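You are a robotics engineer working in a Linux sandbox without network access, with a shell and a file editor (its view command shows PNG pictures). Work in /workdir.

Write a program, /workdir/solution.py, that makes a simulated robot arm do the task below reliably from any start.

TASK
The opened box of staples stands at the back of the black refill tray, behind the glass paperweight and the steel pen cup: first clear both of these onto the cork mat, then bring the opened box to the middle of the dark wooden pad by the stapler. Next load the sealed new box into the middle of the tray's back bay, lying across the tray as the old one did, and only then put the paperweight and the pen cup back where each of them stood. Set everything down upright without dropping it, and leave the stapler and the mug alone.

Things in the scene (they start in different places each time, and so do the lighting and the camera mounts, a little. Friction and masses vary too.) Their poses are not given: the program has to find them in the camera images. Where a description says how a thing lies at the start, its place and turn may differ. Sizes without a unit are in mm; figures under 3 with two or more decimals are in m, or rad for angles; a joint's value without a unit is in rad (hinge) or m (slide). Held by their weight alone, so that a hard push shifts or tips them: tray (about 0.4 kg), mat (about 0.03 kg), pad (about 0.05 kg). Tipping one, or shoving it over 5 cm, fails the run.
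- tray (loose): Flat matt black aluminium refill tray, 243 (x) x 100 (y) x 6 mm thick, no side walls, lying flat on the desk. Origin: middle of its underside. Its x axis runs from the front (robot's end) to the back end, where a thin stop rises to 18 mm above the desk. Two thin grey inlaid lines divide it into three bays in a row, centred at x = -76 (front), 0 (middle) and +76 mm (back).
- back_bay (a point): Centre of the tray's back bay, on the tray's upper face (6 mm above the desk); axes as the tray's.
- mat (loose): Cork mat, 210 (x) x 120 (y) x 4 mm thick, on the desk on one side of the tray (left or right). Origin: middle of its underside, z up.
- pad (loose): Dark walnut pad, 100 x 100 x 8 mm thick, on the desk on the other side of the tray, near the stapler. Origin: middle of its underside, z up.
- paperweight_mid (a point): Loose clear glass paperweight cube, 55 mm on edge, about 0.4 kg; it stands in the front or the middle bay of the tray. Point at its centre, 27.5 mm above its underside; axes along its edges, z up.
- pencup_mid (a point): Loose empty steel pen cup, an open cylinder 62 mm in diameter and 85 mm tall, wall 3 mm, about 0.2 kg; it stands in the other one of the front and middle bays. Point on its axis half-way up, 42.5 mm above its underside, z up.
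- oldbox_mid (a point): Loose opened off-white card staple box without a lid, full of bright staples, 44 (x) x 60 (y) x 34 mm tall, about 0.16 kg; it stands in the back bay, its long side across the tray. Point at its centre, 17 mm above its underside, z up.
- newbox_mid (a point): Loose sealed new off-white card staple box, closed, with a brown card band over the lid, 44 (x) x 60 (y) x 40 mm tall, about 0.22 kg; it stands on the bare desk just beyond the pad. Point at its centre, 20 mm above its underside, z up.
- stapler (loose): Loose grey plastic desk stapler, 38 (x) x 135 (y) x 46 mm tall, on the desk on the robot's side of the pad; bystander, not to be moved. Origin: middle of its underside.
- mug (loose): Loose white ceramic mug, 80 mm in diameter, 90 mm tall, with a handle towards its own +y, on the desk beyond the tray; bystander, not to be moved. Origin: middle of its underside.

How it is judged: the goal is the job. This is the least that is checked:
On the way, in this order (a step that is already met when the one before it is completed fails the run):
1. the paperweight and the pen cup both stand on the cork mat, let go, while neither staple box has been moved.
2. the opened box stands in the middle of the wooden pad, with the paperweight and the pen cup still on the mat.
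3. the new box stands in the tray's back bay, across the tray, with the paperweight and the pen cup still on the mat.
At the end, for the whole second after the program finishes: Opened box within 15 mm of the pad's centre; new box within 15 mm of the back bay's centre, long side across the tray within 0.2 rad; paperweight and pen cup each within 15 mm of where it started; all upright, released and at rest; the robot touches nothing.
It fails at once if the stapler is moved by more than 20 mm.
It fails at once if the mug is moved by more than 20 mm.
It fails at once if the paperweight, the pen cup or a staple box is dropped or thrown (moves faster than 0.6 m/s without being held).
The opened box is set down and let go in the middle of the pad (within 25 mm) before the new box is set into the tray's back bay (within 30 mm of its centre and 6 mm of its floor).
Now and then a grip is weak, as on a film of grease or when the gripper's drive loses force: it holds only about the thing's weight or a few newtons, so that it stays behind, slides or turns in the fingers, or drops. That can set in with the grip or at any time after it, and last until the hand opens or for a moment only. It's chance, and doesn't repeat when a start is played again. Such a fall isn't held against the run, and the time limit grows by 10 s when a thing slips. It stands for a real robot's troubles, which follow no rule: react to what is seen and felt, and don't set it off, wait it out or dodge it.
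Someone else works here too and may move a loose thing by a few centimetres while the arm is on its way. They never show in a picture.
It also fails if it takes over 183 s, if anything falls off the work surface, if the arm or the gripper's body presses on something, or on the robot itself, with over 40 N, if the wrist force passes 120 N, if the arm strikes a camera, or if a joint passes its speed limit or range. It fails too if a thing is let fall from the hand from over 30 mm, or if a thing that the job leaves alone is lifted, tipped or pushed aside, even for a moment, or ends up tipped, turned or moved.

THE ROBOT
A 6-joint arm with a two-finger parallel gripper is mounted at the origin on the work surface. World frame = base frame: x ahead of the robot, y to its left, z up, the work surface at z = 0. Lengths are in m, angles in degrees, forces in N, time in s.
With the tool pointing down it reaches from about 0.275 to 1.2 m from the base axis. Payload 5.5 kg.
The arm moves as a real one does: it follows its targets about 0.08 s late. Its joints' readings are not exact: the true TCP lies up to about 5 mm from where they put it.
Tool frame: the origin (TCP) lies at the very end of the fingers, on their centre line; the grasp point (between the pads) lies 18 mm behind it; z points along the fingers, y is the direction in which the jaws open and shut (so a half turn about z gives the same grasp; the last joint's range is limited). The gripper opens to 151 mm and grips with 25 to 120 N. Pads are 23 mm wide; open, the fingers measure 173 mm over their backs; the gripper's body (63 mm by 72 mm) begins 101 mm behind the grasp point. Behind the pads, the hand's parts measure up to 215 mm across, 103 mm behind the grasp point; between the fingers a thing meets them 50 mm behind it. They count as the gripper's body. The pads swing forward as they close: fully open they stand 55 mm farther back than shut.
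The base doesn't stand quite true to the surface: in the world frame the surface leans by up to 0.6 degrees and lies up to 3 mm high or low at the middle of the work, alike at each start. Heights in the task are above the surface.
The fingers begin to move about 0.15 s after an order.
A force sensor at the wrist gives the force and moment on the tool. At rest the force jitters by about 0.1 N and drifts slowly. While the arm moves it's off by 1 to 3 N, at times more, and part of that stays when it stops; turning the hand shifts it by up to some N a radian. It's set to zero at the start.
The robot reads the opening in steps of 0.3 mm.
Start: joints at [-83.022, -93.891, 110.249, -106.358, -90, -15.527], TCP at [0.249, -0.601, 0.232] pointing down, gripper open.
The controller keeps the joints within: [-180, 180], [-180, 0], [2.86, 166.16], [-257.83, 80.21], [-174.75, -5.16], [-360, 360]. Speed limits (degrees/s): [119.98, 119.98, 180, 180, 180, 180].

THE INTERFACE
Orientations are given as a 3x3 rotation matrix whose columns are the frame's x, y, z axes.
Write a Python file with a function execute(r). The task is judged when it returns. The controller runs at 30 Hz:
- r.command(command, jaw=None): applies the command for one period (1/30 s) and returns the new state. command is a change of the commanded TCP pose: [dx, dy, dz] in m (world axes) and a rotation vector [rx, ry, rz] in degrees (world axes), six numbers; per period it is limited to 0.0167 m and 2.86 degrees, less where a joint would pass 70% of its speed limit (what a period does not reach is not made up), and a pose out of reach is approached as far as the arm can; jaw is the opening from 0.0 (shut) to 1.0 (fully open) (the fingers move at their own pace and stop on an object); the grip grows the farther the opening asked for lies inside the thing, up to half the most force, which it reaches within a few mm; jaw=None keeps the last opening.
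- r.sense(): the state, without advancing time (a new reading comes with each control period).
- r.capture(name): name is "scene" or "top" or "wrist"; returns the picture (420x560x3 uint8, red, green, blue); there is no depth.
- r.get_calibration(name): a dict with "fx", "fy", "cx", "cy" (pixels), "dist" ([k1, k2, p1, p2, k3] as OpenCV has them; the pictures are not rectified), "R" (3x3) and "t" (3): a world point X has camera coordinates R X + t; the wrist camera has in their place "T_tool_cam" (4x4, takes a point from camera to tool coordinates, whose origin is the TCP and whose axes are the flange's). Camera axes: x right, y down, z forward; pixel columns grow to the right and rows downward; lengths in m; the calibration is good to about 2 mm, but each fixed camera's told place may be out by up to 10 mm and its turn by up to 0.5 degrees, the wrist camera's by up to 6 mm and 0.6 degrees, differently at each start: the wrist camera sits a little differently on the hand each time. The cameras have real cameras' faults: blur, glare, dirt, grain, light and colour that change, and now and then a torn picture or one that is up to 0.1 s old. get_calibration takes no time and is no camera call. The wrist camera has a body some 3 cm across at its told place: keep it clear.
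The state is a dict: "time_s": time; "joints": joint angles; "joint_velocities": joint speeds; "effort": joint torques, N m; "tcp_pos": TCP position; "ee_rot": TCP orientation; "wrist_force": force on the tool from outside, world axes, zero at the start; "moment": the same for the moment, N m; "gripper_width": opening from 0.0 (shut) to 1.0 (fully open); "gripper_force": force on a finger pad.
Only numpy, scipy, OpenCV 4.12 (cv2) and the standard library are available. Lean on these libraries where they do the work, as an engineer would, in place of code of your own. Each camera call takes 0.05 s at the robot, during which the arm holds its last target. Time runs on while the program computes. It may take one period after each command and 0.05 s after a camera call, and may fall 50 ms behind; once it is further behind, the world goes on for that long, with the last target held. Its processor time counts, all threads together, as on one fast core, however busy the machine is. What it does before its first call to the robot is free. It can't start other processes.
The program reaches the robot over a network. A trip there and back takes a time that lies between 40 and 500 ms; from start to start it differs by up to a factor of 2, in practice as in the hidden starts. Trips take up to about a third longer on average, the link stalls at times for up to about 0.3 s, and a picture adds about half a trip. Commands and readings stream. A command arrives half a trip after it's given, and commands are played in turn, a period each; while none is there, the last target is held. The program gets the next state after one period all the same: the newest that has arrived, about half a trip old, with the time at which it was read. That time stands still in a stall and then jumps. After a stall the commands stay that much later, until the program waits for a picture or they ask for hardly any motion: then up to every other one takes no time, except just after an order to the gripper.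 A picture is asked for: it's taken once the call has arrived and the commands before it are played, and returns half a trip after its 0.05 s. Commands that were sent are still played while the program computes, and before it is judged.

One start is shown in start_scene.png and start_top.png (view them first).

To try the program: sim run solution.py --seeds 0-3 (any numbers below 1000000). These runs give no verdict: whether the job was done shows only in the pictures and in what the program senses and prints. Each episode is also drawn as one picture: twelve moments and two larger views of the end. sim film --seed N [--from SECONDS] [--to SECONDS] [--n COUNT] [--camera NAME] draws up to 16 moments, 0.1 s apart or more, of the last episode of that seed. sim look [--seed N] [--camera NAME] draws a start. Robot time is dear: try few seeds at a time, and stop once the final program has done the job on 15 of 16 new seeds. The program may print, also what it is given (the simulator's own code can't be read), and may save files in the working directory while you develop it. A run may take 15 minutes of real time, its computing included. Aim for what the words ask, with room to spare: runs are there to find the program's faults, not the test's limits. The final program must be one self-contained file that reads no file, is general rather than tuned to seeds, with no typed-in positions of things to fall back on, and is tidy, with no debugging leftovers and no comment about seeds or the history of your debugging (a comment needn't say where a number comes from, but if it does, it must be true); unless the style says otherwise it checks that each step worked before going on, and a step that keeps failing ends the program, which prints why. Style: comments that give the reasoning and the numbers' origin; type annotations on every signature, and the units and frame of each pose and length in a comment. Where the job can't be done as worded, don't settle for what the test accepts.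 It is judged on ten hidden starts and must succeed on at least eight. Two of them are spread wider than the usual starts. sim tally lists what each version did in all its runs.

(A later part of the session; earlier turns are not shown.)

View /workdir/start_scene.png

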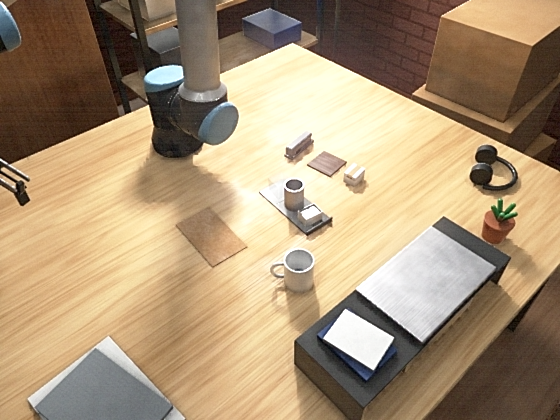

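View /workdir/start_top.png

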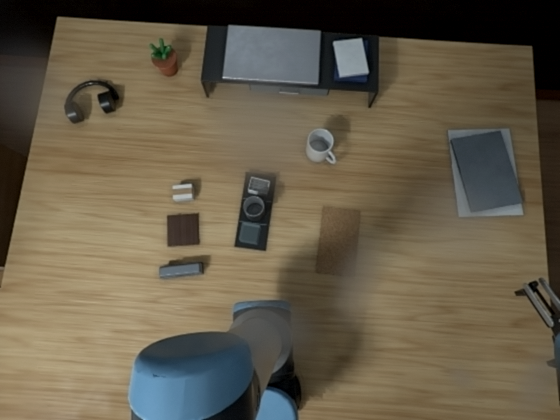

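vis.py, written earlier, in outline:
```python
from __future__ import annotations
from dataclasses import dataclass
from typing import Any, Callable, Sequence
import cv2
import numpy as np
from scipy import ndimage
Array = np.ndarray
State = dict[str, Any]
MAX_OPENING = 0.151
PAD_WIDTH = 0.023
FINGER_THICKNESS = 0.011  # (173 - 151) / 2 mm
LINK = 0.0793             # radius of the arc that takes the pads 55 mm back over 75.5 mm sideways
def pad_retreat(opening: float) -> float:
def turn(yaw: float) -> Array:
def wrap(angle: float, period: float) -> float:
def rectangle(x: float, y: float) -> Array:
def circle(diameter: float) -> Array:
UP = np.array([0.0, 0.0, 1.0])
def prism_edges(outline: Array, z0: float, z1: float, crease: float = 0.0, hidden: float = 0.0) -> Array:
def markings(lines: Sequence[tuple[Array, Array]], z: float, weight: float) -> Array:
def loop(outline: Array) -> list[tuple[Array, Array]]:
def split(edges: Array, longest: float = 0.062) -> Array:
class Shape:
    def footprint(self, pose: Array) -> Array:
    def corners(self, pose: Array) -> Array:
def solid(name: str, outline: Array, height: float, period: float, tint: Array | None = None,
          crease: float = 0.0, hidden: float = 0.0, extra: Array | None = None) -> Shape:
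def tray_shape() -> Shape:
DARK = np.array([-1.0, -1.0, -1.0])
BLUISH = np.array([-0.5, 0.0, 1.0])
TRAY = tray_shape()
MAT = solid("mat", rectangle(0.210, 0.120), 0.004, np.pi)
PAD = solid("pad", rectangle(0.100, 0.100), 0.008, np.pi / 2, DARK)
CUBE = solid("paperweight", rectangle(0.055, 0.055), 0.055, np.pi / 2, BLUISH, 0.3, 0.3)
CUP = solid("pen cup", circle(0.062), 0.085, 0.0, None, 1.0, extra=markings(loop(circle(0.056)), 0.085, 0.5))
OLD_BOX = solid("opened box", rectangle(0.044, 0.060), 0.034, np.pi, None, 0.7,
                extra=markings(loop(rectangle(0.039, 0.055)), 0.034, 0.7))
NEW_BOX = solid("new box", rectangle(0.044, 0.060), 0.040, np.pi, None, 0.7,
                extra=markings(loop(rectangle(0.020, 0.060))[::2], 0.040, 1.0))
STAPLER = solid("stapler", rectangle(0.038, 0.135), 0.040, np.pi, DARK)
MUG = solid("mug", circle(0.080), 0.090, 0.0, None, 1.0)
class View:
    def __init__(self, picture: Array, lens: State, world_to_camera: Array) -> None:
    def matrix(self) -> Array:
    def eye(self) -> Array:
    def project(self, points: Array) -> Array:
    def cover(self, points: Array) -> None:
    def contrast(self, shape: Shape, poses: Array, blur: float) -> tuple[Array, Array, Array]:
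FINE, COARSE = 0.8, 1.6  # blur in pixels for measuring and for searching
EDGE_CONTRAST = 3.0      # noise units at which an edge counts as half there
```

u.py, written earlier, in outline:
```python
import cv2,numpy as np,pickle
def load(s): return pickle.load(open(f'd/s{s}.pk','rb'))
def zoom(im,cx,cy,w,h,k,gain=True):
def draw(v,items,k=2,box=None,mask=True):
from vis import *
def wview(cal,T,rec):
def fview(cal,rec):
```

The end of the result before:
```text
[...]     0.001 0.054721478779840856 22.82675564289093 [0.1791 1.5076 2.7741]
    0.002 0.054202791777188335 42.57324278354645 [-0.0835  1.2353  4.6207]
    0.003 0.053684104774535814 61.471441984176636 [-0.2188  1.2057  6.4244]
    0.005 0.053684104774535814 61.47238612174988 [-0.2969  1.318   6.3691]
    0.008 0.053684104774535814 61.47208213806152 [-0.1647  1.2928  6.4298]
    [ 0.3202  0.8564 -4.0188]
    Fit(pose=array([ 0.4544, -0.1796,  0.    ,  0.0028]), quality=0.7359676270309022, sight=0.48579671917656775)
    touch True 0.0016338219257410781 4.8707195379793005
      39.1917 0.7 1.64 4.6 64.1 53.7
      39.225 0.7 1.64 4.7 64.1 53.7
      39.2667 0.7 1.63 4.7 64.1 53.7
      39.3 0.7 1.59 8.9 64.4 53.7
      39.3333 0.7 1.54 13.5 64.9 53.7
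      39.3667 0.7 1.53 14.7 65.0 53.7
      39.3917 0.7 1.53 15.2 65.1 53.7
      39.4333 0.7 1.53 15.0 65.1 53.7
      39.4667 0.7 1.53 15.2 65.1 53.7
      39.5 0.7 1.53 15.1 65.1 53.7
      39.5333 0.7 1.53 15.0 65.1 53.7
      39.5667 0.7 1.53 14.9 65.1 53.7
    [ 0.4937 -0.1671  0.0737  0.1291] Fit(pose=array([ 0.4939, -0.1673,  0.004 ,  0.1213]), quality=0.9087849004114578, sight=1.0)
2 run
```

```bash
cd /workdir; cat >> u.py <<'E'
import vis
SH={s.name:s for s in vars(vis).values() if isinstance(s,Shape)}
def rload(s): return pickle.load(open(f'd/r{s}.pk','rb'))
def rview(cal,pics,spec):
    i,W,cl=spec;v=View(pics[i][1],cal[pics[i][0]],W);v.clear=np.unpackbits(cl).reshape(420,560);return v
def tile(ims,n):
    ims=list(ims)+[ims[0]*0]*(-len(ims)%n)
    return np.vstack([np.hstack(ims[i:i+n]) for i in range(0,len(ims),n)])
def sheet(s,out,sel=lambda i,f:True,n=6,k=2,w=170):
    cal,pics,tr,fits=rload(s);ims=[]
    for i,f in enumerate(fits):
        if f[0] not in SH or not sel(i,f): continue
        for spec in f[1][-1:]:
            v=rview(cal,pics,spec);sh=SH[f[0]];c=v.project(sh.corners(f[4])).mean(0)
            im=draw(v,[(sh,f[4])],k,(c[0],c[1],w,w),mask=False)
            cv2.putText(im,f'{i} p{spec[0]} t{pics[spec[0]][2]["time_s"]:.0f} {f[0][:5]} q{f[5]:.2f} s{f[6]:.2f}',(2,14),0,.5,(0,0,255),2);ims.append(im)
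    if out: cv2.imwrite(out,tile(ims,n))
    return ims
E
python3 -c "
from u import *
sheet(0,'m0.png',lambda i,f:i>4)
ims=[]
for s in (0,1):
  cal,pics,tr,fits=rload(s)
  ims+=[zoom(pics[i][1],280,170,220,260,2) for i in (7,9,10,13,15,16,17,18)]
cv2.imwrite('m1.png',tile(ims,4))
"
```

View /workdir/m0.png

View /workdir/m1.png

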